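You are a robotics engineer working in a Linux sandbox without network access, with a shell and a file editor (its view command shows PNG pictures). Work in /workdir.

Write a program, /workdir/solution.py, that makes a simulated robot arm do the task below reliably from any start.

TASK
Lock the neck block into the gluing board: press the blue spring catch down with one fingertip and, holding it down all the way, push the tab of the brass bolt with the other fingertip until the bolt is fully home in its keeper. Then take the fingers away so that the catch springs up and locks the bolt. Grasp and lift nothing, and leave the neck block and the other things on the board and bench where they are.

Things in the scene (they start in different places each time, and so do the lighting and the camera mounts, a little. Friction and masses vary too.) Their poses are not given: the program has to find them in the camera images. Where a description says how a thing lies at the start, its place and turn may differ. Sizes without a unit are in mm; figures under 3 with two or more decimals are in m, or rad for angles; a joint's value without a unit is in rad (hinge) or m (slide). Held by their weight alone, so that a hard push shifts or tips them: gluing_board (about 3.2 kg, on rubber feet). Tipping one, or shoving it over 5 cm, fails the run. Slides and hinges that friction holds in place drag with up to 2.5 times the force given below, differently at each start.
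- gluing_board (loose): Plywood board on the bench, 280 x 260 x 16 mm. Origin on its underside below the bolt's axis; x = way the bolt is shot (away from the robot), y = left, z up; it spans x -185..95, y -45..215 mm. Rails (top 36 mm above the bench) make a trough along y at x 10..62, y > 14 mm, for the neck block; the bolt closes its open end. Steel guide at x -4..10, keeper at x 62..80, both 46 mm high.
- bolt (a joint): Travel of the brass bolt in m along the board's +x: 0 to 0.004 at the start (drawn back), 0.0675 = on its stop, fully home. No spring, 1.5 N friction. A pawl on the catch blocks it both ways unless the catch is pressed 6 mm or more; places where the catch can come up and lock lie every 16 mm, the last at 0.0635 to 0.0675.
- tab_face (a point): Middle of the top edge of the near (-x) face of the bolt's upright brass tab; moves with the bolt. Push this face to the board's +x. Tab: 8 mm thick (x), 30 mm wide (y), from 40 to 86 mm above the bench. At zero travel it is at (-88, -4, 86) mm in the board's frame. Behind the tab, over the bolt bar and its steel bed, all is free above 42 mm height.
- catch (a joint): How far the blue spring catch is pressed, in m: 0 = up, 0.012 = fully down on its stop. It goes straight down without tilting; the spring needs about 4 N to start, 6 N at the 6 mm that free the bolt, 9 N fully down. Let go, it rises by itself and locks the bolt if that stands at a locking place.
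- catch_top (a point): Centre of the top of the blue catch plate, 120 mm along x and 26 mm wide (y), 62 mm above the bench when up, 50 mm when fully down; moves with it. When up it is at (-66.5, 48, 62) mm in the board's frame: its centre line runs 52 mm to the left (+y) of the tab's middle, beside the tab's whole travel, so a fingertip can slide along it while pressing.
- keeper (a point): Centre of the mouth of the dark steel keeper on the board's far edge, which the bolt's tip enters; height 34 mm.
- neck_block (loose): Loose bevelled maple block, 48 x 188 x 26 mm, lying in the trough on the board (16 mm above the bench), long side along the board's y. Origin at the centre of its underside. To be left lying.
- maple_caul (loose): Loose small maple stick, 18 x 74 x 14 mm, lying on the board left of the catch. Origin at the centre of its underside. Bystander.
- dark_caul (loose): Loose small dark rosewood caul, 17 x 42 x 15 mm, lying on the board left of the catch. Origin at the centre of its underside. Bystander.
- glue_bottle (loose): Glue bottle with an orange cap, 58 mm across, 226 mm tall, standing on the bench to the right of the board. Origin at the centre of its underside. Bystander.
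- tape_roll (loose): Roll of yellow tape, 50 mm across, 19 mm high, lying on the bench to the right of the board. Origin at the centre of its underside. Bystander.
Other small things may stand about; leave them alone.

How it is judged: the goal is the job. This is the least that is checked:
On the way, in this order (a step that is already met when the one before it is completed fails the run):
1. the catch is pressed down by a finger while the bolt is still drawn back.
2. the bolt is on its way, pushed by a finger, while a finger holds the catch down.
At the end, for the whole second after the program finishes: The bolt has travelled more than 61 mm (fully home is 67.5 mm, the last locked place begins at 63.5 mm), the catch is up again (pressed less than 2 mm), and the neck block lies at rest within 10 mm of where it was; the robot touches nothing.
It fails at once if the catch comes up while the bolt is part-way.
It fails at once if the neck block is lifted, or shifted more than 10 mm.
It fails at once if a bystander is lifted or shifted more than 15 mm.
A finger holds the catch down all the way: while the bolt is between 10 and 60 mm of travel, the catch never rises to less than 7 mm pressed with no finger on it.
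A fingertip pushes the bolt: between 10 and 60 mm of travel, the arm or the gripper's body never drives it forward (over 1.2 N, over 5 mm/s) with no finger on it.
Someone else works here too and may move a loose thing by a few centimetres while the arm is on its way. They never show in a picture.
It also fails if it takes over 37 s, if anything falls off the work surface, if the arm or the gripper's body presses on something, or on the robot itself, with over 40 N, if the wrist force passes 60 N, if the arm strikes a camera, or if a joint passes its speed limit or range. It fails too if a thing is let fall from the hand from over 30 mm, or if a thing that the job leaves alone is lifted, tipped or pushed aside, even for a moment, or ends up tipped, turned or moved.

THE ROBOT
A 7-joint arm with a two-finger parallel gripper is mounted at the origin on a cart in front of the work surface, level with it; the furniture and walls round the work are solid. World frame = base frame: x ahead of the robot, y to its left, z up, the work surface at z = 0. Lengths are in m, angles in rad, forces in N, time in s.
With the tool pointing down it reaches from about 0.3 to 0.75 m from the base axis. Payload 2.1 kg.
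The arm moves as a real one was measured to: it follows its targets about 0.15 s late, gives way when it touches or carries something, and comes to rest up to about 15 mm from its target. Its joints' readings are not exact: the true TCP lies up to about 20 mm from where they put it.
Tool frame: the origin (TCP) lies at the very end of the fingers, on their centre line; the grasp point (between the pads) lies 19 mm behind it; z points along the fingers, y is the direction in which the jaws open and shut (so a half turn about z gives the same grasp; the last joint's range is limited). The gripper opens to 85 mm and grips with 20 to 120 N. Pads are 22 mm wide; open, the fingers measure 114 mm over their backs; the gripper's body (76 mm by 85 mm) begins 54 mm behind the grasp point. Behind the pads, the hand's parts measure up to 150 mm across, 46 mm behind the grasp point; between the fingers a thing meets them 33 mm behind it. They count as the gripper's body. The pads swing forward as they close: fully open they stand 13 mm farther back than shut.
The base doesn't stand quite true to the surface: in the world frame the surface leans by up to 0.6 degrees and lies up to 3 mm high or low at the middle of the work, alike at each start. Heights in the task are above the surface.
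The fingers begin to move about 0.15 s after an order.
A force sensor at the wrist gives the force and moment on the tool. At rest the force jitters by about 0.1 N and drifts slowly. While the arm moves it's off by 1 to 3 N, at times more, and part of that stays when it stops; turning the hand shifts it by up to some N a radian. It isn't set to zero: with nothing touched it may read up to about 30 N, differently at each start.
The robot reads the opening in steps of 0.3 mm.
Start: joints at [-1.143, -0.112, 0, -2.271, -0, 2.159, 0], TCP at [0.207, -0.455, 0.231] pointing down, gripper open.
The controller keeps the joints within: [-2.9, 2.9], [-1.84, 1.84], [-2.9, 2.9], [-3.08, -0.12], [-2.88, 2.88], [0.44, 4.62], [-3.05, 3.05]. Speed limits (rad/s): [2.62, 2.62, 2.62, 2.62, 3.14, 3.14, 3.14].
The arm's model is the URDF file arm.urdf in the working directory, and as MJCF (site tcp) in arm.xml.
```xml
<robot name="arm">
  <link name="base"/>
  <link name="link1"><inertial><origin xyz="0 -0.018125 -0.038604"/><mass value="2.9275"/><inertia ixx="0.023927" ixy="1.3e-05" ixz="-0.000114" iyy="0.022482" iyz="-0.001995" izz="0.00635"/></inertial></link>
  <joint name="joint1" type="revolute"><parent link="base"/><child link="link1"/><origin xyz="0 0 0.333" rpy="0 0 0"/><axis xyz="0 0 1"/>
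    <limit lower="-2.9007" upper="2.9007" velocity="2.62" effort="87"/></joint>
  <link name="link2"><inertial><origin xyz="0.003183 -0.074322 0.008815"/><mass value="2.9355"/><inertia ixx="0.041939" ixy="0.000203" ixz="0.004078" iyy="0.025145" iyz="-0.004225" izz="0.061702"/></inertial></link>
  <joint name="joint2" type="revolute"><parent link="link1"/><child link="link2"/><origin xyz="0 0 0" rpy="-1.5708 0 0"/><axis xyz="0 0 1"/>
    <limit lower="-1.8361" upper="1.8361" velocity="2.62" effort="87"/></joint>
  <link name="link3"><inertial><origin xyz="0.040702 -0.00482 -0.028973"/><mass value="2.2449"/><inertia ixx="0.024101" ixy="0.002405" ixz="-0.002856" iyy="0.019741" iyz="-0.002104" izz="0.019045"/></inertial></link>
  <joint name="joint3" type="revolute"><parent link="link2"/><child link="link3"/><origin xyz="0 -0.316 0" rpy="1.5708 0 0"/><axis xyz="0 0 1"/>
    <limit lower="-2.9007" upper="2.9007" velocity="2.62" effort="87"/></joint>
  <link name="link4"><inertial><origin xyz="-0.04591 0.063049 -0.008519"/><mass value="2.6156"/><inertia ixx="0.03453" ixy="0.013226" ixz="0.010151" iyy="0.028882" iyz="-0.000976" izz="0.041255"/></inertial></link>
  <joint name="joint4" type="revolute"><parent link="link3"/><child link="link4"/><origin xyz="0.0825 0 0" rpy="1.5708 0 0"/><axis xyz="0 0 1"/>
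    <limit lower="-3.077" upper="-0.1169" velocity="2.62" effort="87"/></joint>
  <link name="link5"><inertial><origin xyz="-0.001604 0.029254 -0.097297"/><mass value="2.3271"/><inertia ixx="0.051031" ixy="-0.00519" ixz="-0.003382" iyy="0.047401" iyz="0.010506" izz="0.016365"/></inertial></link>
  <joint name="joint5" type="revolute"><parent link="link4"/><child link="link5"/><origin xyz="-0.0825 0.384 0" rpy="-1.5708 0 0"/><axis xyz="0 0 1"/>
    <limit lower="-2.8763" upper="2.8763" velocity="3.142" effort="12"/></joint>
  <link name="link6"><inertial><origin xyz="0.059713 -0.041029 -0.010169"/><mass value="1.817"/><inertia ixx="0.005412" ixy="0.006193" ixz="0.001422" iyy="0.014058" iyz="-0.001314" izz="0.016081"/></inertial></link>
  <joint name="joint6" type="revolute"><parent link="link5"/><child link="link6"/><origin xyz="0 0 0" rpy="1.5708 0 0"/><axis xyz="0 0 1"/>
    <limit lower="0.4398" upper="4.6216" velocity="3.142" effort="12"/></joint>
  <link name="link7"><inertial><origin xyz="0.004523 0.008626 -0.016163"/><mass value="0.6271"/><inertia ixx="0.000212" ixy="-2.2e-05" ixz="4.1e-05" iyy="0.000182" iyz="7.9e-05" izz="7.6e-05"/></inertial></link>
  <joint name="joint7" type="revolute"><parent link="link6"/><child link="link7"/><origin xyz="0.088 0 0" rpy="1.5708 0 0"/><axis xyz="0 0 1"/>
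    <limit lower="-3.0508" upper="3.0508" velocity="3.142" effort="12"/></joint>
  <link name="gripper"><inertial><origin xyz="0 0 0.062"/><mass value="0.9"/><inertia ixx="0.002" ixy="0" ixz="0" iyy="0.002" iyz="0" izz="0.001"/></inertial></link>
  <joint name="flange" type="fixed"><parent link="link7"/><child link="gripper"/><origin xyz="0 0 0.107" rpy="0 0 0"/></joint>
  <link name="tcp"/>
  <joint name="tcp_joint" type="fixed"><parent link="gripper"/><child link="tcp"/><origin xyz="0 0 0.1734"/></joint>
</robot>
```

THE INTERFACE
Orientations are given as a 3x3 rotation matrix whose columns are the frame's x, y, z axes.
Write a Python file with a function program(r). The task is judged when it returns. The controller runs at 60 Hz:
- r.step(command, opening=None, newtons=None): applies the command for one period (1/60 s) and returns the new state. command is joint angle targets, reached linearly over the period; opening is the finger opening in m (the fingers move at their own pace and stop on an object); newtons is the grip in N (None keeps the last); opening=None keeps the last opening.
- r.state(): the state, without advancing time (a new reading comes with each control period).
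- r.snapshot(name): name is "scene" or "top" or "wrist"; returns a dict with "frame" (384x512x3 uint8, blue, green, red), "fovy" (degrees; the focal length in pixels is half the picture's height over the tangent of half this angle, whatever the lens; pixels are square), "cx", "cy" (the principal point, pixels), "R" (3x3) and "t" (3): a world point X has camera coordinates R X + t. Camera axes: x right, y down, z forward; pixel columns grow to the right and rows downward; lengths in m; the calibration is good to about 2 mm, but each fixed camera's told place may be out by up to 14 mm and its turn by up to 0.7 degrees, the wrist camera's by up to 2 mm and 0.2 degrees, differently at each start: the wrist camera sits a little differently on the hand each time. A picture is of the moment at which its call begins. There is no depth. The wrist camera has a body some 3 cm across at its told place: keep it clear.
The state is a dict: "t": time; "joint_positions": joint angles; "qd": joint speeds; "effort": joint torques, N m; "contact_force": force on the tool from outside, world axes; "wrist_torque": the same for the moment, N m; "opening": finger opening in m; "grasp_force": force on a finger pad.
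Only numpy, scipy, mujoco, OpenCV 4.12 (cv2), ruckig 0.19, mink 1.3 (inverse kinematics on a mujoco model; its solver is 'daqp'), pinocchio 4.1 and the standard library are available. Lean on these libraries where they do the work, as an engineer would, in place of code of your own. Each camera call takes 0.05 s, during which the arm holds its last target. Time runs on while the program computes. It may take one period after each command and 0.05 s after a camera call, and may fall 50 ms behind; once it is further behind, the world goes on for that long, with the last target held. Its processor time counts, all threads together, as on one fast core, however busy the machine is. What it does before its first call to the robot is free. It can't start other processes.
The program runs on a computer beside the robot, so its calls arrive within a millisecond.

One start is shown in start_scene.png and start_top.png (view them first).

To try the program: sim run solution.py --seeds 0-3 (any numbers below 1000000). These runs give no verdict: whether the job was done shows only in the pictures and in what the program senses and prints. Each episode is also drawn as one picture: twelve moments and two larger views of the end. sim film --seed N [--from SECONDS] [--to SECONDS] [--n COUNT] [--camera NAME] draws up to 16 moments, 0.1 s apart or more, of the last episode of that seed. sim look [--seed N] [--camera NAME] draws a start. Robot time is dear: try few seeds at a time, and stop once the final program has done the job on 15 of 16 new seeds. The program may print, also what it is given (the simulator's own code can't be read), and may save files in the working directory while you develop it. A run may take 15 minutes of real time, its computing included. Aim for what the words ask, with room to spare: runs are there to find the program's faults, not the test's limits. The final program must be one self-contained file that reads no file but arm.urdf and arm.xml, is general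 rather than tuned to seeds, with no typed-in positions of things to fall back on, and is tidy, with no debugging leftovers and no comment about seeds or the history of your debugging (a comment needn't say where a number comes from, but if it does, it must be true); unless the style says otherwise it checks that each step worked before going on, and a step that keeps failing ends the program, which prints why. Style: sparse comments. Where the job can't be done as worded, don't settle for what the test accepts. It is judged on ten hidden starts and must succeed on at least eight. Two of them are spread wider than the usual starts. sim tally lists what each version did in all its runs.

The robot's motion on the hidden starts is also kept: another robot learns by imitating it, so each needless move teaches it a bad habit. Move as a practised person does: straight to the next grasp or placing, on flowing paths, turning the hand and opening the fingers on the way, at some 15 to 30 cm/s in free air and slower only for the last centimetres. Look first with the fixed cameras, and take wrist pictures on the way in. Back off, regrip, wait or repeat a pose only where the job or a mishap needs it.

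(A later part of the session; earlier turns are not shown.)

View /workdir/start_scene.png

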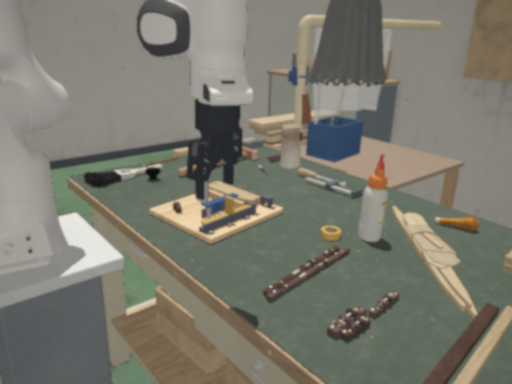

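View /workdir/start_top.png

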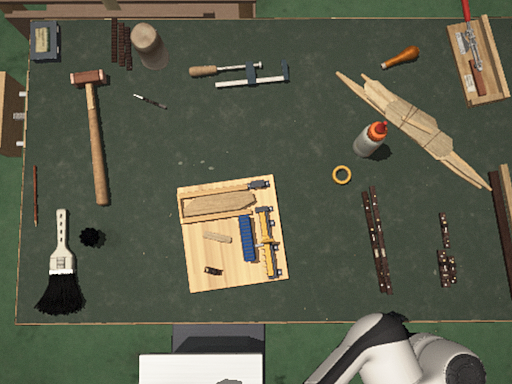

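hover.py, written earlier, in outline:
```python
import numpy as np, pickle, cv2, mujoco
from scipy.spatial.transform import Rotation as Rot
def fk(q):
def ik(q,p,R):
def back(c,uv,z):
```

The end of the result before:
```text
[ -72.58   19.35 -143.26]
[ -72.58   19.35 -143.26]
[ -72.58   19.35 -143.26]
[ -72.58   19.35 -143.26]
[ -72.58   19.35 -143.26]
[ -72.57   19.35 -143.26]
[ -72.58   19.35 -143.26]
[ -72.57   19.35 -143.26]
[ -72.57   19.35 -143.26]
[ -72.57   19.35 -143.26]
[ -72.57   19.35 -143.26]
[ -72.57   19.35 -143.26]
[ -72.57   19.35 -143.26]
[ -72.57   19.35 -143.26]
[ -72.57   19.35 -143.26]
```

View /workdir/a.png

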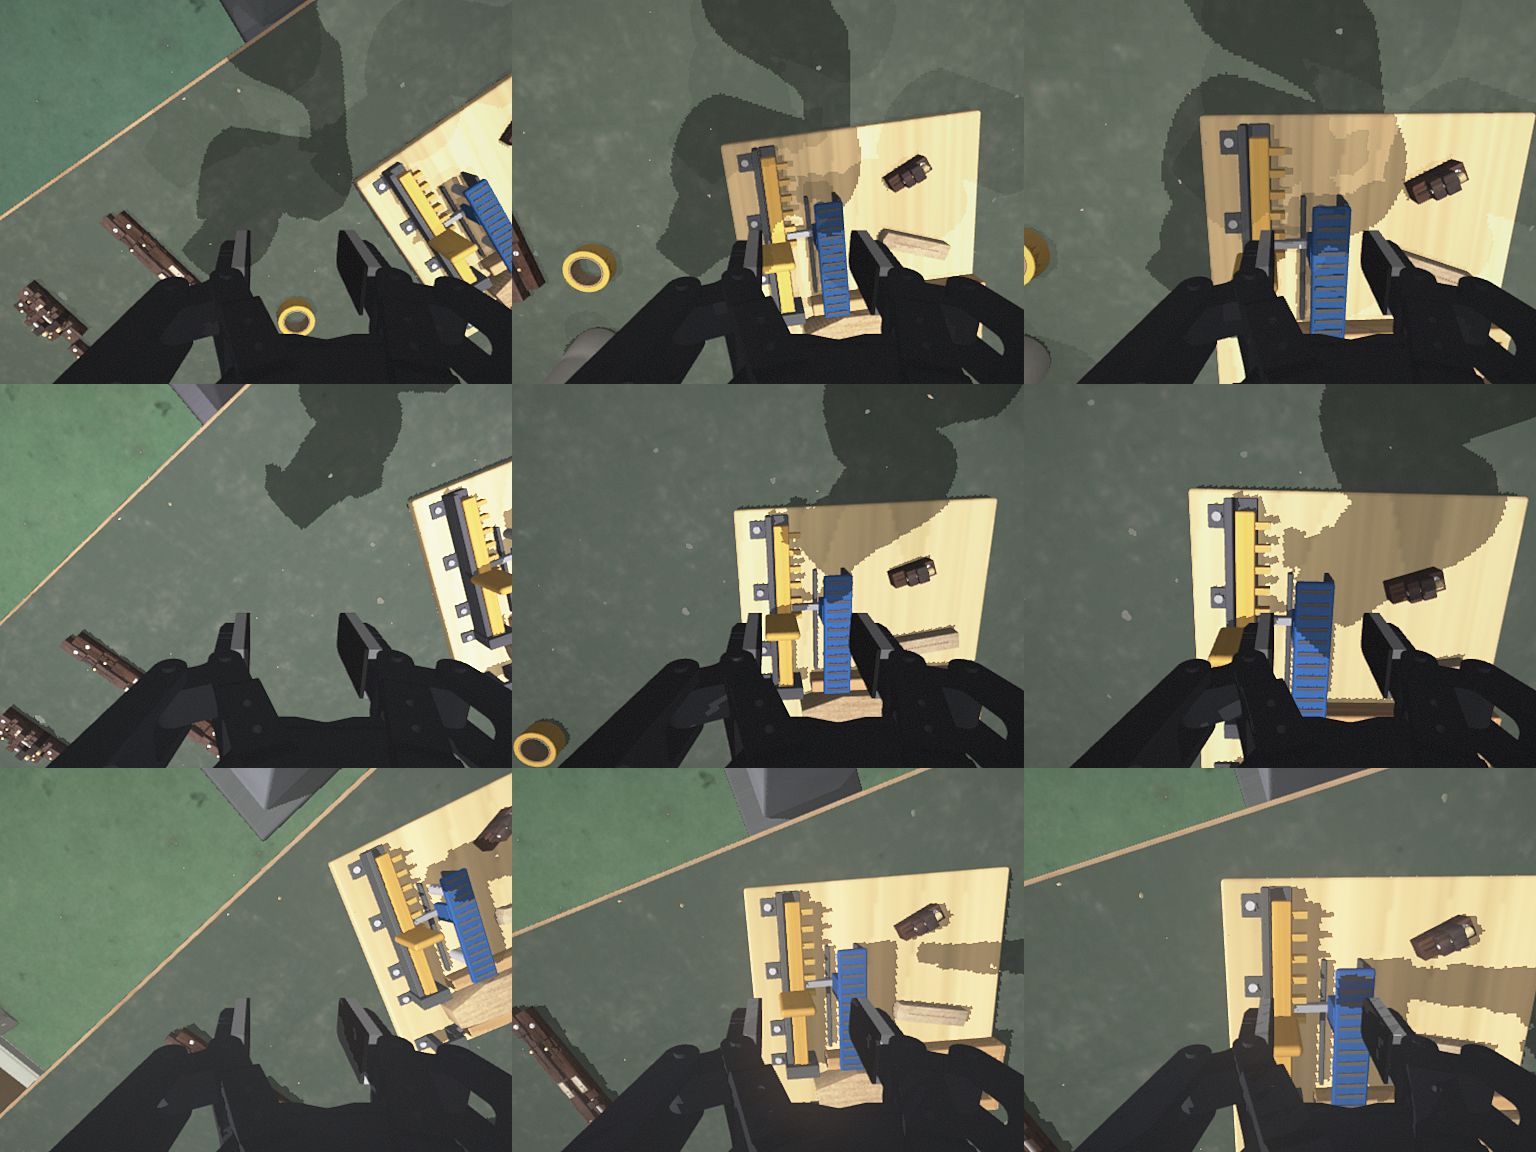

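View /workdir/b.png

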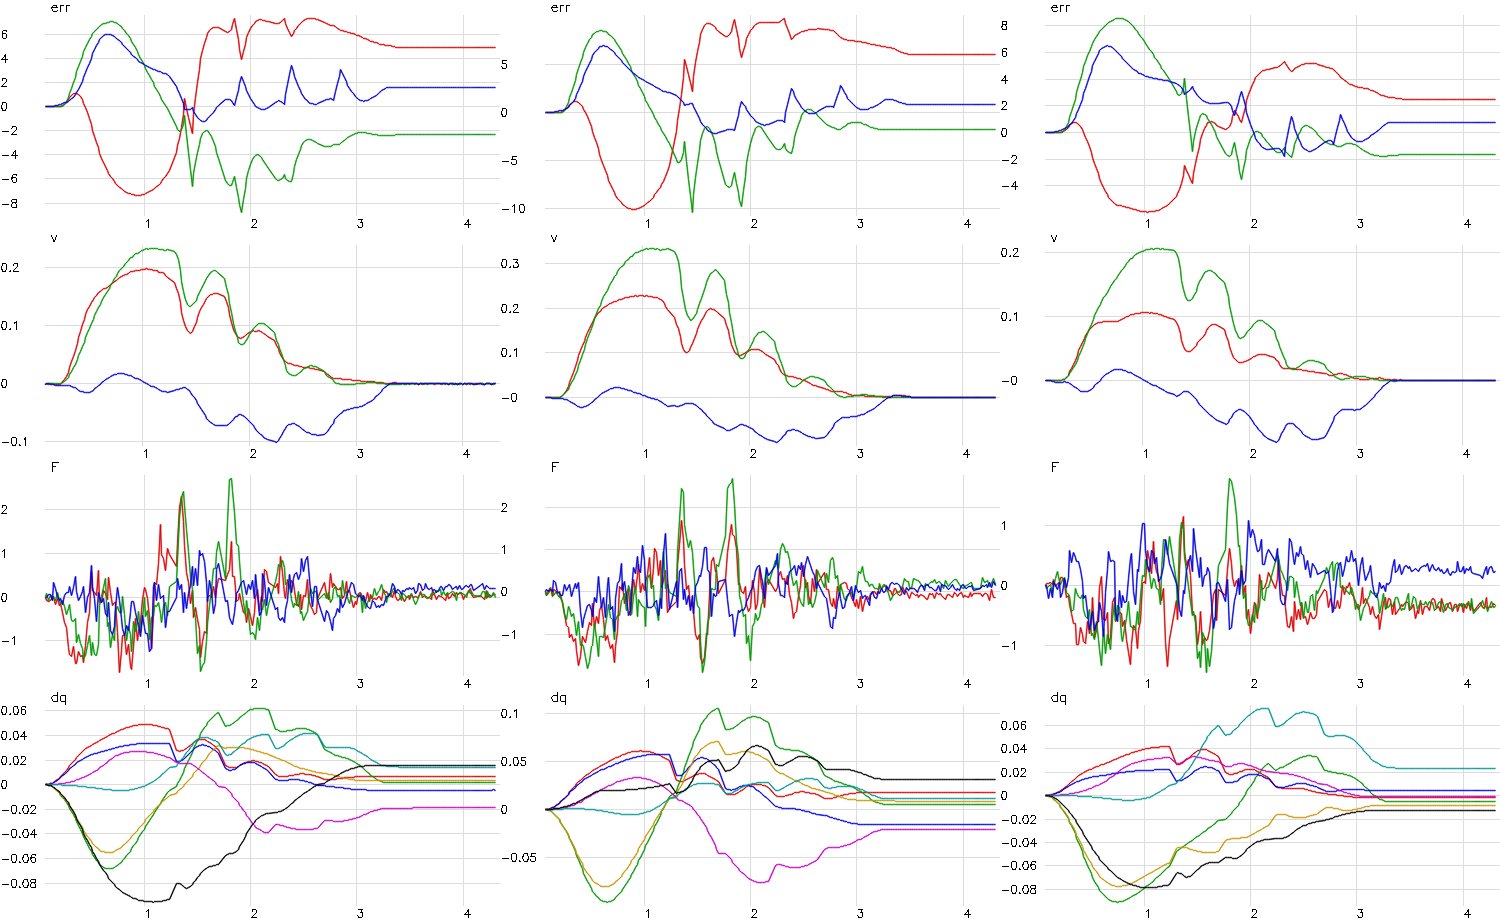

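```bash
cd /workdir; cat > idf.py <<'E'
import pickle,glob,numpy as np,mujoco
from hover import *
from scipy.signal import savgol_filter as sg
np.set_printoptions(precision=3,suppress=True,linewidth=150)
Ds=[pickle.load(open(f,'rb')) for f in sorted(glob.glob('d/h*.pkl'))]
for lag in(0,.008,.017,.033,.05):
  A=[];b=[];fr=[];vs=[]
  for d in Ds:
    t=np.array([s['t'] for q,s in d['log']]);Q=np.array([q for q,s in d['log']]);V=np.array([s['qd'] for q,s in d['log']]);Ac=sg(np.gradient(V,t,axis=0),7,2,axis=0)
    for i,(q,s) in enumerate(d['log']):
        if i<5 or t[i]-t[i-4]>.07: continue
        qm=s['joint_positions'];e=np.array([np.interp(t[i]-lag,t,x) for x in Q.T])-qm;v=s['qd'];_,_,J=fk(qm)
        D.qvel[:]=v;mujoco.mj_forward(M,D);g=D.qfrc_bias.copy();ma=np.zeros(7);mujoco.mj_mulM(M,D,ma,Ac[i].copy())
        Jt,Jr=J[:3],J[3:]
        A.append(np.c_[np.diag(e),-np.diag(v),Jt.T@Jt@e,Jr.T@Jr@e,-Jt.T@Jt@v,-Jr.T@Jr@v]);b.append(s['effort']-g);fr.append(s['effort']-g-ma);vs.append(v)
  A=np.vstack(A);b=np.hstack(b);x=np.linalg.lstsq(A,b,rcond=None)[0];print(lag,x,np.std(A@x-b))
fr=np.array(fr);vs=np.array(vs)
for j in range(7):
    m=abs(vs[:,j])>.02;A=np.c_[np.sign(vs[m,j]),vs[m,j],np.ones(m.sum())];x=np.linalg.lstsq(A,fr[m,j],rcond=None)[0];print(j,x,np.std(A@x-fr[m,j]))
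cv2.imwrite('a.png',np.hstack([cv2.resize(Ds[k]['pics'][i][0]['frame'][90:350,160:400],None,fx=3,fy=3,interpolation=cv2.INTER_CUBIC) for k,i in((0,3),(2,3))]))
E
python idf.py
```

View /workdir/a.png

```text
0 [ 66.353  52.146  23.854  16.848  26.862  13.713   9.504   9.054   8.897   2.34    3.687   3.816   2.084   1.114 256.349  10.3    31.554   2.24 ] 0.4223716387049057
0.008 [ 69.714  54.647  26.441  17.174  27.502  13.993   9.651   9.215   9.138   2.704   3.878   3.807   2.166   1.067 271.014  10.011  30.901   2.087] 0.40707443786548425
0.017 [ 73.439  57.574  29.397  17.543  28.195  14.317   9.769   9.339   9.391   3.085   4.101   3.773   2.252   0.995 287.625   9.647  29.858   1.911] 0.390571807111766
0.033 [ 79.393  62.771  34.558  18.245  29.295  14.887   9.848   9.311   9.693   3.62    4.469   3.634   2.354   0.827 314.664   8.964  26.974   1.602] 0.3647411352899562
0.05 [ 84.388  68.079  39.409  19.201  30.307  15.484   9.748   8.917   9.764   3.935   4.824   3.391   2.375   0.608 337.581   8.285  22.442   1.297] 0.34587935919227636
0 [ 0.312 -0.935  0.312] 0.11435104036971849
1 [ 1.112  0.049 -1.18 ] 0.12503861822700807
2 [ 0.281 -1.197  0.281] 0.10245726349758702
3 [ 0.977 -0.162  0.674] 0.052387234798477844
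4 [ 0.808 -0.265  0.026] 0.030652854411926157
5 [0.411 0.094 0.411] 0.015747062866411275
6 [ 0.502 -0.066  0.04 ] 0.02408983428986205
```

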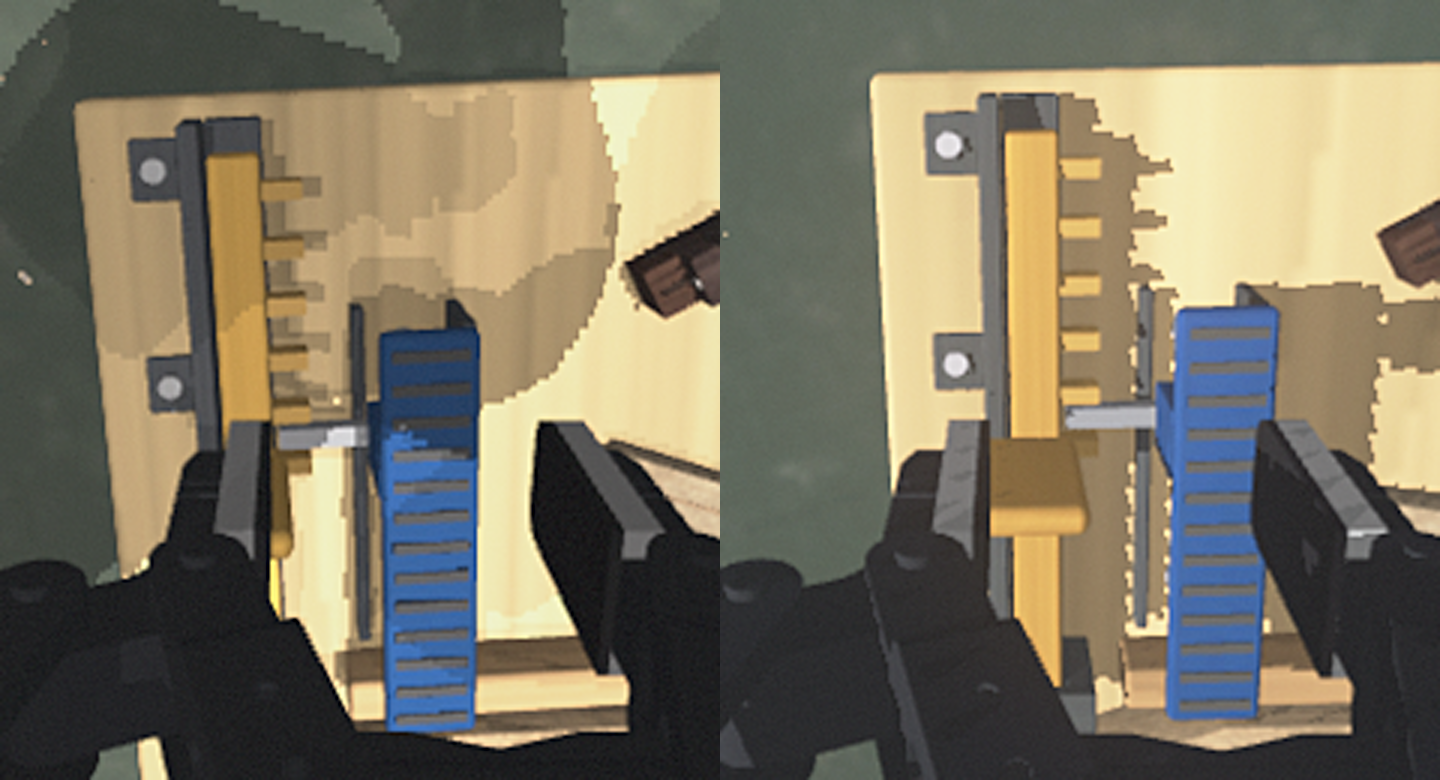

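```bash
cd /workdir; cat > idf2.py <<'E'
import pickle,glob,numpy as np,mujoco
from hover import *
np.set_printoptions(precision=3,suppress=True,linewidth=170)
Ds=[pickle.load(open(f,'rb')) for f in sorted(glob.glob('d/h*.pkl'))]
for off in(0,.1734):
 for lag in(0,.017,.033,.05):
  A=[];b=[]
  for d in Ds:
    t=np.array([s['t'] for q,s in d['log']]);Q=np.array([q for q,s in d['log']])
    for i,(q,s) in enumerate(d['log']):
        if i<5 or t[i]-t[i-4]>.07: continue
        qm=s['joint_positions'];e=np.array([np.interp(t[i]-lag,t,x) for x in Q.T])-qm;v=s['qd'];_,R,J=fk(qm)
        D.qvel[:]=v;mujoco.mj_forward(M,D);g=D.qfrc_bias.copy()
        Jr=J[3:];Jt=J[:3]+np.cross(Jr.T,-off*R[:,2]).T
        A.append(np.c_[np.diag(e),-np.diag(v),Jt.T@Jt@e,Jr.T@Jr@e,-Jt.T@Jt@v,-Jr.T@Jr@v,np.eye(7),g]);b.append(s['effort']-g)
  A=np.vstack(A);b=np.hstack(b);x=np.linalg.lstsq(A,b,rcond=None)[0];print(off,lag,x[:18],round(np.std(A@x-b),3))
E
python idf2.py
cat > vis.py <<'E'
import cv2
import numpy as np
from scipy.ndimage import map_coordinates
from scipy.spatial.transform import Rotation

CATCH = np.array([-0.0665, 0.048, 0.062])
CATCH_SIZE = np.array([0.120, 0.026])
OPENING = 0.0445
PAD_HALF_WIDTH = 0.011
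K1=0.
TH=0.006

def turn(rotvec):
    return Rotation.from_rotvec(rotvec).as_matrix()

def axes(board):
    return turn([board[3], board[4], 0]) @ turn([0, 0, board[5]])

def to_world(board, points):
    return points @ axes(board).T + board[:3]

def outline(x0, x1, y0, y1, top, thickness, spacing, layer):
    rows = []
    for x, n in ((x0, -1), (x1, 1)):
        rows += [(x, y, top, n, 0, 0, thickness, layer) for y in np.arange(y0 + 0.005, y1 - 0.004, spacing / 2)]
    for y, n in ((y0, -1), (y1, 1)):
        rows += [(x, y, top, 0, n, 0, thickness, layer) for x in np.arange(x0 + 0.005, x1 - 0.004, spacing)]
    return np.array(rows)

def edges(TH): return np.vstack([outline(-0.1265, -0.0065, 0.035, 0.061, 0.062, TH, 0.005, 0),
                   outline(-0.185, 0.095, -0.045, 0.215, 0.016, 0.013, 0.012, 1)])
EDGES=edges(TH)

class Picture:
    def __init__(self, shot, hand=None):
        self.frame = shot["frame"]
        self.R, self.t = np.array(shot["R"]), np.array(shot["t"])
        self.eye = -self.R.T @ self.t
        self.focal = self.frame.shape[0] / 2 / np.tan(np.radians(shot["fovy"]) / 2)
        self.centre = np.array([shot["cx"], shot["cy"]])
        self.hand = hand
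        self.hsv = cv2.cvtColor(self.frame, cv2.COLOR_BGR2HSV)

    def project(self, points):
        c = points @ self.R.T + self.t
        n=c[..., :2] / c[..., 2:]
        return self.focal * n*(1+K1*(n*n).sum(-1,keepdims=True)) + self.centre

    def on_plane(self, pixels, z):
        rays = np.c_[(pixels - self.centre) / self.focal, np.ones(len(pixels))] @ self.R
        return (self.eye + rays * (z - self.eye[2]) / rays[:, 2:])[:, :2]

    def colours(self, pixels):
        at = [pixels[..., 1], pixels[..., 0]]
        return [map_coordinates(self.frame[..., k], at, float, order=1, mode="nearest") for k in range(3)]

    def sees(self, points):
        pixels = self.project(points)
        seen = np.all((pixels > 4) & (pixels < np.array(self.frame.shape[1::-1]) - 5), axis=1)
        if self.hand is not None:
            p, R = self.hand
            eye, rays = (self.eye - p) @ R, (points - self.eye) @ R
            x, y, _ = (eye - rays * eye[2] / rays[:, 2:]).T
            seen &= (x < -PAD_HALF_WIDTH - 0.003) | ((x < 0.035) & (abs(y) < OPENING / 2 - 0.004))
        return seen

    def blobs(self, mask, z, least):
        mask = cv2.morphologyEx(mask, cv2.MORPH_CLOSE, np.ones((3, 3), np.uint8))
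        contours, _ = cv2.findContours(mask, cv2.RETR_EXTERNAL, cv2.CHAIN_APPROX_NONE)
        contours = sorted(contours, key=cv2.contourArea, reverse=True)
        return [self.on_plane(c[:, 0], z) for c in contours if cv2.contourArea(c) >= least]

def find_edges(picture, board, reach):
    points, normals = EDGES[:, :3].copy(), EDGES[:, 3:6]
    eye = (picture.eye - board[:3]) @ axes(board)
    side_shows = np.sum((eye - points) * normals, axis=1) > 0
    points[:, 2] -= side_shows * EDGES[:, 6]
    seen = picture.sees(to_world(board, points))
    points, normals, is_catch = points[seen], normals[seen], EDGES[seen, 7] == 0
    pixels = picture.project(to_world(board, points))
    along = picture.project(to_world(board, points + 0.001 * np.cross([0, 0, 1], normals))) - pixels
    outward = along[:, ::-1] * [-1, 1] / np.linalg.norm(along, axis=1, keepdims=True)
    offsets = np.arange(-reach - 2, reach + 2.1, 0.5)
    b, g, r = picture.colours(pixels[:, None] + offsets[:, None] * outward[:, None])
    inside = np.where(is_catch[:, None], (b - r) / (b + r + 20) - 0.17, (r - b) / (b + r + 20) - 0.07)
    signs = np.sign(inside)
    score = np.lib.stride_tricks.sliding_window_view(signs, 8, axis=1) @ np.repeat([1, -1], 4)
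    middle = offsets[3:-4] + 0.25
    best = np.argmax(score - 0.01 * abs(middle), axis=1)
    found = score[np.arange(len(best)), best] == 8
    hits = pixels + middle[best, None] * outward
    return points[found], hits[found], outward[found], is_catch[found], len(points)

def fit_board(picture, guess, slack, reaches):
    board = guess.copy()
    for reach in reaches:
        points, hits, outward, is_catch, tried = find_edges(picture, board, reach)
        if len(points) < 30:
            return None
        def misfit(pose):
            return np.sum((picture.project(to_world(pose, points)) - hits) * outward, axis=1)
        error = misfit(board)
        J = np.array([(misfit(board + d) - error) / 1e-5 for d in 1e-5 * np.eye(6)]).T
        step = np.zeros(6)
        for scale in np.geomspace(reach, 1, 5):
            weighted = J.T / (1 + ((error + J @ step) / scale) ** 2)
            step = -np.linalg.solve(weighted @ J + np.diag(slack ** -2), weighted @ error + (board - guess) / slack ** 2)
        board += step
    e=misfit(board);good = abs(e) < 1.5
    return board,good.sum(),tried,(good&is_catch).sum(),np.sqrt(np.mean(e[good]**2)),hits,e[good&is_catch].mean(),e[good&~is_catch].mean()
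E
cat > tv.py <<'E'
import pickle,glob,time,vis
from vis import *
from hover import fk
np.set_printoptions(precision=1,suppress=True,linewidth=170)
Ds=[pickle.load(open(f,'rb')) for f in sorted(glob.glob('d/h*.pkl'))]
for k1 in(0,-.03,-.06,.03):
  vis.K1=k1;print('K1',k1);ims=[];rs=[]
  for d in Ds:
    b=np.array([0,0,0,0,0,d['yaw']]);b[:2]=d['c']-to_world(b,CATCH)[:2]
    o=fit_board(Picture(d['top']),b,np.array([.02,.02,1e-4,1e-4,1e-4,.1]),(6,3));b=o[0]
    if k1==0:print('top',b*1e3,o[1:5])
    for c,s in d['pics']:
        t=time.time();P=Picture(c,fk(s['joint_positions'])[:2]);o=fit_board(P,b,np.array([.02,.02,.005,.003,.003,.1]),(30,10,4,3))
        rs.append(o[4])
        if k1 in(0,-.03):print(to_world(o[0],np.array([-.107,.022,.062]))*1e3,o[0][3:]*1e3,*o[1:4],np.round([o[4],*o[6:]],2).tolist(),round(time.time()-t,3))
        im=c['frame'].copy()
        for h in o[5]:cv2.circle(im,tuple(np.round(h).astype(int)),1,(0,0,255),-1)
        ims.append(im)
  print(np.mean(rs))
E
python tv.py
```

```text
0 0 [ 55.539  48.013  45.298  18.376  23.335  17.228  12.635   9.126   7.918   7.483   4.169   3.383   2.751   1.346 236.051   4.95   24.665   1.572] 0.4
0 0.017 [ 62.722  54.044  51.577  18.867  23.988  15.848  12.93    8.891   8.61    7.357   4.618   3.147   2.637   1.257 278.344   5.398  26.088   1.56 ] 0.37
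0 0.033 [ 68.662  60.658  58.306  18.933  24.528  14.252  13.115   8.414   9.273   7.158   4.969   2.868   2.541   1.133 320.31    5.715  26.28    1.508] 0.34
0 0.05 [ 72.842  68.746  66.196  18.74   25.14   12.568  13.18    7.608   9.945   6.826   5.246   2.541   2.463   0.951 361.834   5.885  24.617   1.404] 0.31
0.1734 0 [ 34.762  27.988  26.84   28.546  30.718  26.197  11.336   6.486   5.598   5.31    5.509   4.442   2.707   1.406 366.242   9.619  39.396   2.424] 0.37
0.1734 0.017 [ 39.597  27.757  29.531  29.633  32.006  25.873  11.157   6.365   5.768   5.111   5.975   4.295   2.472   1.348 460.055  11.346  44.2     2.507] 0.318
0.1734 0.033 [ 43.574  27.113  32.663  29.645  33.106  25.176  10.811   6.065   5.93    4.914   6.245   4.067   2.237   1.266 563.479  13.052  47.337   2.526] 0.255
0.1734 0.05 [ 45.637  26.922  37.21   28.603  34.218  24.289  10.3     5.526   6.212   4.77    6.315   3.739   1.991   1.14  674.286  14.641  47.011   2.434] 0.174
K1 0
top [ 607.  -160.5    0.     0.    -0.    59.6] (np.int64(182), 190, np.int64(59), np.float64(0.7372742645948235))
[ 505.2 -160.2   65.7] [ 0.   1.2 72.7] 54 63 15 [0.45, 0.65, -0.05] 0.006
[ 510.  -158.6   63.1] [-1.4  0.7 67.1] 65 72 1 [0.3, 1.3, -0.02] 0.005
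[ 511.6 -154.8   63.4] [-6.1  0.6 68.6] 76 90 17 [0.72, 0.71, -0.16] 0.006
[ 511.9 -153.1   64.5] [-8.7  0.5 68.2] 83 100 26 [0.65, 0.12, -0.1] 0.005
[ 511.3 -152.6   67.8] [-1.2  0.9 65.6] 72 89 23 [0.28, 0.11, -0.05] 0.005
top [ 644.5  -62.4    0.     0.    -0.  -321.5] (np.int64(153), 190, np.int64(49), np.float64(0.9725596008740464))
Traceback (most recent call last):
  File "/workdir/tv.py", line 14, in <module>
    rs.append(o[4])
              ~^^^
TypeError: 'NoneType' object is not subscriptable
```

```bash
cd /workdir; sed -i 's/for off in(0,.1734)/for off in(.1734,)/; s/for lag in(0,.017,.033,.05)/for lag in(.06,.07,.08)/; s/t\[i\]-t\[i-4\]>.07/t[i]-t[i-5]>.09/' idf2.py; python idf2.py
python - <<'E'
s=open('tv.py').read()
s=s.replace("        rs.append(o[4])","        if o is None: print('none');continue\n        rs.append(o[4])")
s=s.replace("  print(np.mean(rs))","  print(np.mean(rs))\n  if k1==0: cv2.imwrite('a.png',np.vstack([np.hstack(ims[i:i+3]) for i in(2,6,len(ims)-3)]))")
open('tv.py','w').write(s)
E
python tv.py
```

View /workdir/a.png

```text
0.1734 0.06 [ 43.546  29.351  40.918  28.937  34.823  24.122  10.183   5.124   6.627   4.821   6.362   3.498   1.808   1.067 704.269  15.052  42.034   2.295] 0.118
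0.1734 0.07 [ 42.113  30.945  44.976  28.116  35.441  23.814   9.831   4.767   6.938   4.803   6.246   3.233   1.653   0.947 748.581  15.448  37.646   2.129] 0.08
0.1734 0.08 [ 38.906  34.27   49.718  28.058  36.009  23.82    9.563   4.459   7.333   4.825   6.121   2.936   1.466   0.812 766.403  15.454  30.737   1.919] 0.082
K1 0
top [ 607.  -160.5    0.     0.    -0.    59.6] (np.int64(182), 190, np.int64(59), np.float64(0.7372742645948235))
[ 505.2 -160.2   65.7] [ 0.   1.2 72.7] 54 63 15 [0.45, 0.65, -0.05] 0.005
[ 510.  -158.6   63.1] [-1.4  0.7 67.1] 65 72 1 [0.3, 1.3, -0.02] 0.005
[ 511.6 -154.8   63.4] [-6.1  0.6 68.6] 76 90 17 [0.72, 0.71, -0.16] 0.008
[ 511.9 -153.1   64.5] [-8.7  0.5 68.2] 83 100 26 [0.65, 0.12, -0.1] 0.006
[ 511.3 -152.6   67.8] [-1.2  0.9 65.6] 72 89 23 [0.28, 0.11, -0.05] 0.006
top [ 644.5  -62.4    0.     0.    -0.  -321.5] (np.int64(153), 190, np.int64(49), np.float64(0.9725596008740464))
none
[545.7 -35.9  67.9] [   0.2    0.5 -321.7] 69 75 13 [0.26, 0.21, -0.04] 0.004
[563.5   1.5  15.6] [  -4.3   -1.2 -321.1] 68 97 1 [0.35, 0.75, 0.11] 0.005
[547.7 -31.4  66.4] [  -3.8    1.4 -319.9] 98 102 40 [0.58, 0.42, -0.05] 0.006
[556.6  -2.6  30.4] [  -5.4   -0.8 -320.7] 56 92 0 [0.35, nan, 0.04] 0.006
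top [ 457.6 -227.2    0.     0.     0.  -280.5] (np.int64(179), 190, np.int64(56), np.float64(0.8443888686251808))
[ 366.1 -181.2   64.8] [  -1.5    0.4 -284.8] 80 108 32 [0.43, 0.29, -0.18] 0.006
[ 368.4 -180.8   70.2] [  -0.6    0.5 -287.1] 79 91 17 [0.26, 0.13, -0.02] 0.005
[ 371.9 -176.7   64.7] [  -7.4    3.1 -281.9] 72 96 15 [0.69, 0.45, -0.11] 0.006
[ 372.3 -175.1   68.7] [  -4.3    2.4 -282.6] 69 83 19 [0.61, 0.81, -0.17] 0.005
[ 372.  -173.6   71.7] [  -2.3   -0.9 -283.6] 64 70 17 [0.41, 0.06, -0.04] 0.005
0.45333986544426336
K1 -0.03
[ 502.7 -160.3   73.3] [ 0.   0.8 66.9] 54 63 15 [0.24, 0.16, -0.07] 0.005
[ 508.3 -158.    69.7] [-0.7  0.8 67.6] 72 72 8 [0.36, 0.57, -0.04] 0.006
[ 511.  -155.    67.5] [-3.9  1.  70.5] 81 89 22 [0.61, 0.81, -0.1] 0.005
[ 511.5 -153.5   67.6] [-4.   1.2 70.3] 88 99 31 [0.47, 0.39, -0.09] 0.006
[ 511.3 -152.5   67.5] [-2.9  1.5 70.9] 77 89 23 [0.39, 0.18, -0.06] 0.005
none
[544.8 -36.   71.3] [  -0.4    0.6 -318.1] 70 76 13 [0.24, 0.02, -0.04] 0.005
[562.6   1.5  21.3] [  -3.2   -1.3 -317.2] 69 96 2 [0.37, -0.17, 0.12] 0.005
[547.3 -31.4  68.8] [   2.1   -0.6 -317.9] 99 102 41 [0.55, 0.41, -0.05] 0.006
[556.6  -1.9  34.5] [  -4.5   -0.6 -315.6] 62 90 5 [0.38, 0.8, 0.02] 0.005
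[ 365.4 -180.5   69.9] [  -1.8    0.4 -276.9] 75 109 32 [0.47, 0.25, -0.17] 0.005
[ 368.1 -180.7   72.3] [  -0.8    0.5 -282.9] 79 90 18 [0.31, 0.11, -0.04] 0.005
[ 371.3 -177.    69.6] [  -3.4    1.4 -278.6] 79 92 19 [0.48, 0.52, -0.11] 0.005
[ 372.1 -174.9   70. ] [  -4.1    1.9 -278.1] 80 84 25 [0.61, 0.72, -0.1] 0.006
[ 371.9 -173.5   71.6] [  -1.9   -0.6 -278.5] 64 70 17 [0.41, 0.08, -0.04] 0.005
0.42111934479575686
K1 -0.06
0.41041198684829894
K1 0.03
none
0.4828119756730635
/workdir/vis.py:110: RuntimeWarning: Mean of empty slice.
  return board,good.sum(),tried,(good&is_catch).sum(),np.sqrt(np.mean(e[good]**2)),hits,e[good&is_catch].mean(),e[good&~is_catch].mean()
numpy/_core/_methods.py:144: RuntimeWarning: invalid value encountered in scalar divide
  ret = ret.dtype.type(ret / rcount)
```

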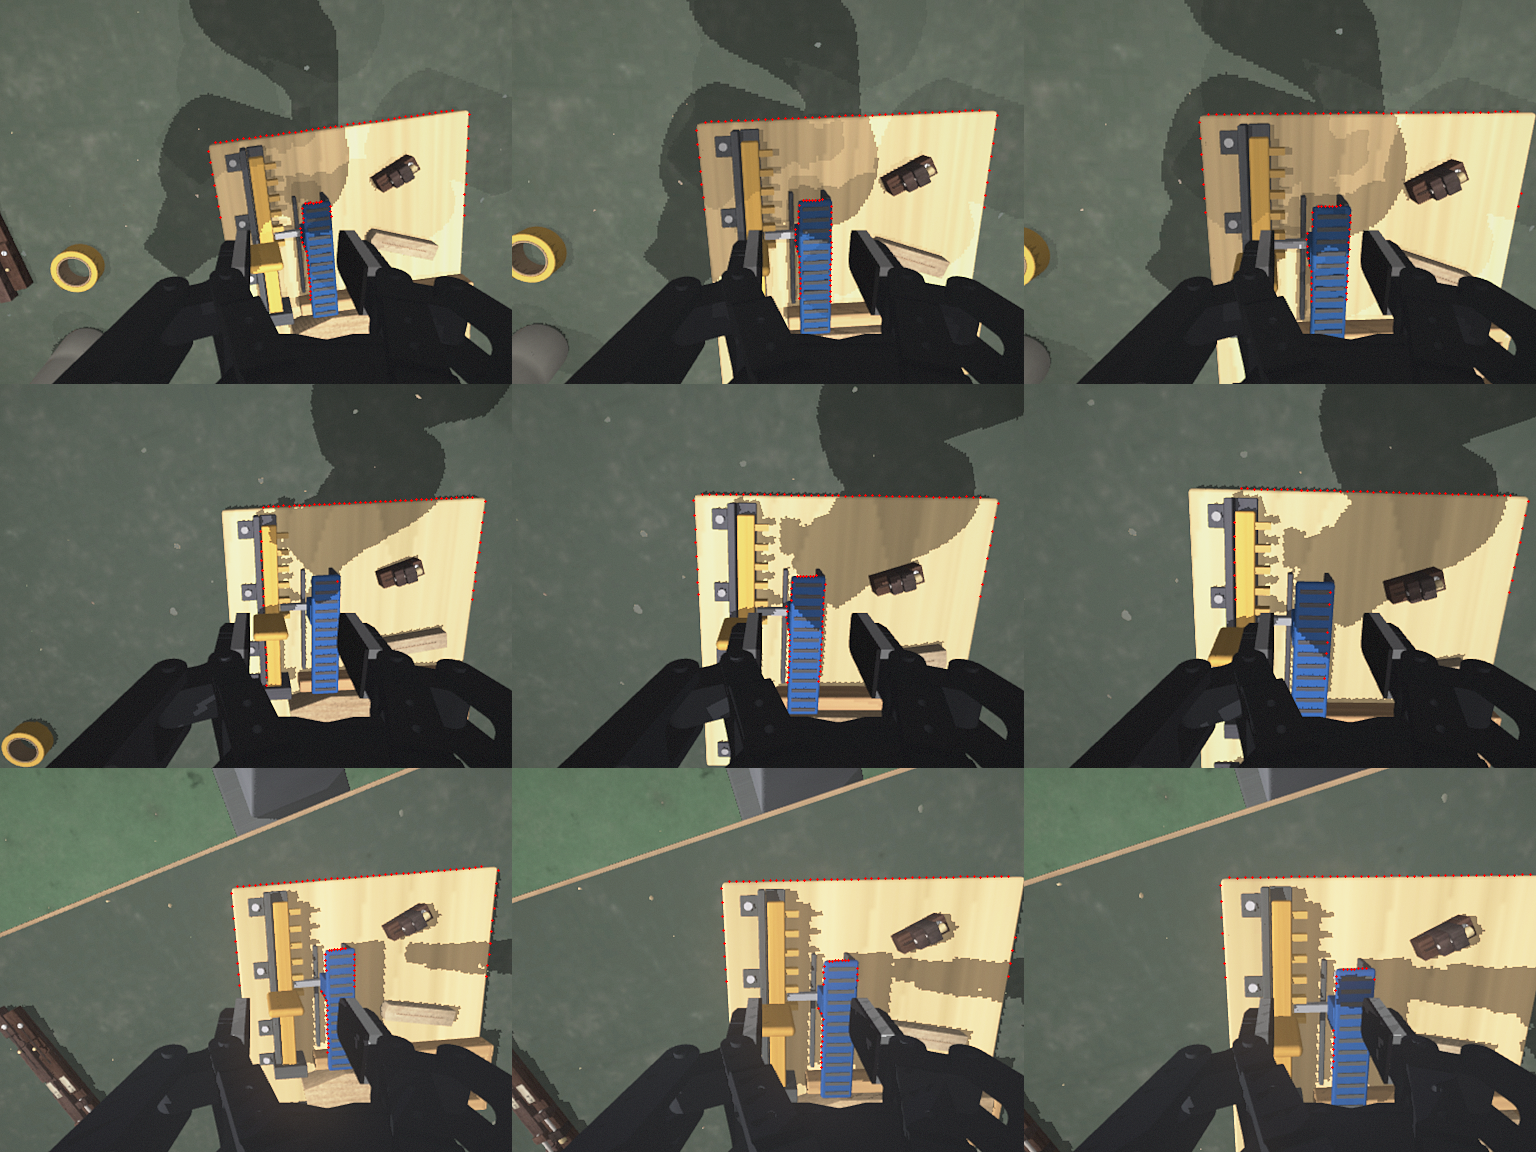

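```bash
cd /workdir; cat >> vis.py <<'E'

def from_blue(picture, guess):
    out=[]
    for blob in picture.blobs(cv2.inRange(picture.hsv, (100, 100, 35), (125, 255, 255)), guess[2] + CATCH[2], 120)[:3]:
        corners = cv2.boxPoints(cv2.minAreaRect(np.float32(blob * 1000)))
        side = max(np.diff(corners[:3], axis=0), key=np.linalg.norm)
        board = guess.copy()
        board[5] += (np.arctan2(side[1], side[0]) - guess[5] + np.pi / 2) % np.pi - np.pi / 2
        flat = axes(board)[:2, :2]
        x, y = (blob @ flat).T
        end = y[x < x.min() + 0.012]
        board[:2] = flat @ ([x.min() + 0.06, (end.min() + end.max()) / 2] - CATCH[:2])
        out.append(board)
    return out
E
cat > tv.py <<'E'
import pickle,glob,time,vis
from vis import *
from hover import fk
np.set_printoptions(precision=2,suppress=True,linewidth=170)
Ds=[pickle.load(open(f,'rb')) for f in sorted(glob.glob('d/h*.pkl'))]
def ev(k1,lat,th,pr=0):
  vis.K1=k1;vis.EDGES=edges(th);rs=[];sp=[];ng=0
  for d in Ds:
    b=np.array([0,0,0,0,0,d['yaw']]);X=[]
    for c,s in d['pics']:
        p0,R0,_=fk(s['joint_positions']);p,R,_=fk(s['joint_positions']+lat*s['qd']);c=dict(c)
        Rn=c['R']@R0@R.T;c['t']=c['t']+c['R']@p0-Rn@p;c['R']=Rn
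        P=Picture(c,(p,R));g=from_blue(P,b)
        if not g:continue
        o=fit_board(P,g[0],np.array([.02,.02,.005,.003,.003,.1]),(20,8,4,3))
        if o is None:continue
        rs.append(o[4]);X.append(to_world(o[0],np.array([-.107,.022,.062]))*1e3);ng+=o[1]
        if pr:print(X[-1],o[0][3:]*1e3,*o[1:4],np.round([o[4],*o[6:]],2).tolist())
    sp.append(np.std(X,0))
  print(k1,lat,th,'rms',np.mean(rs).round(3),ng,np.mean(sp,0))
for lat in(0,.02,.03,.04,.05):ev(-.04,lat,.006)
for th in(.004,.008,.01,.012):ev(-.04,.035,th)
for k in(0,-.02,-.04,-.06,-.08):ev(k,.035,.008)
ev(-.04,.035,.008,1)
E
python tv.py
```

```text
-0.04 0 0.006 rms 0.425 1088 [2.46 2.58 1.66]
-0.04 0.02 0.006 rms 0.421 1086 [2.27 0.67 1.91]
-0.04 0.03 0.006 rms 0.426 1090 [2.42 1.31 2.11]
-0.04 0.04 0.006 rms 0.424 1089 [2.62 2.37 2.34]
-0.04 0.05 0.006 rms 0.419 1089 [2.9  3.51 2.73]
-0.04 0.035 0.004 rms 0.454 1119 [2.41 1.95 1.84]
-0.04 0.035 0.008 rms 0.478 1073 [2.65 1.68 2.73]
-0.04 0.035 0.01 rms 0.484 1039 [2.71 1.61 2.87]
-0.04 0.035 0.012 rms 0.458 991 [2.71 1.63 2.84]
0 0.035 0.008 rms 0.466 1010 [2.26 1.56 3.12]
-0.02 0.035 0.008 rms 0.473 1041 [2.46 1.61 2.53]
-0.04 0.035 0.008 rms 0.478 1073 [2.65 1.68 2.73]
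-0.06 0.035 0.008 rms 0.453 1073 [2.78 1.8  2.95]
-0.08 0.035 0.008 rms 0.531 1057 [2.82 2.03 3.51]
[ 503.14 -148.69   77.53] [ 0.11  1.49 93.41] 52 63 13 [0.42, 0.62, -0.09]
[ 511.91 -149.2    69.88] [-0.45  1.04 90.06] 72 72 8 [0.42, 0.99, -0.04]
[ 513.5  -150.65   65.27] [-3.72  0.97 83.88] 82 89 24 [0.64, 0.93, -0.11]
[ 512.25 -152.44   65.3 ] [-1.38  1.73 76.14] 80 99 23 [0.42, 0.33, -0.08]
[ 511.26 -152.64   68.45] [-0.31  2.25 71.65] 76 90 22 [0.46, 0.37, -0.06]
[550.2  -24.16  71.45] [   0.34    1.31 -303.26] 69 76 12 [0.31, 0.43, -0.05]
[550.28 -27.34  68.75] [  -1.9     0.4  -306.73] 84 92 25 [0.44, 0.31, -0.07]
[548.05 -29.92  66.86] [   4.03   -0.03 -315.04] 98 102 40 [0.63, 0.68, -0.05]
[546.72 -30.65  69.63] [   5.88    0.3  -316.74] 89 94 32 [0.64, 0.69, -0.07]
[ 365.3  -171.82   71.52] [  -1.38    0.41 -253.11] 74 109 32 [0.51, 0.25, -0.15]
[ 369.71 -174.41   71.24] [  -0.19    1.02 -264.98] 78 90 17 [0.36, 0.25, -0.05]
[ 372.46 -173.82   68.22] [  -2.65    1.91 -268.16] 78 92 18 [0.56, 0.81, -0.12]
[ 372.53 -173.55   68.76] [  -3.75    2.23 -273.43] 77 84 22 [0.53, 0.59, -0.09]
[ 371.92 -173.32   73.86] [  -0.87    0.12 -277.34] 64 70 17 [0.35, 0.01, -0.05]
-0.04 0.035 0.008 rms 0.478 1073 [2.65 1.68 2.73]
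/workdir/vis.py:110: RuntimeWarning: Mean of empty slice.
  return board,good.sum(),tried,(good&is_catch).sum(),np.sqrt(np.mean(e[good]**2)),hits,e[good&is_catch].mean(),e[good&~is_catch].mean()
numpy/_core/_methods.py:144: RuntimeWarning: invalid value encountered in scalar divide
  ret = ret.dtype.type(ret / rcount)
```

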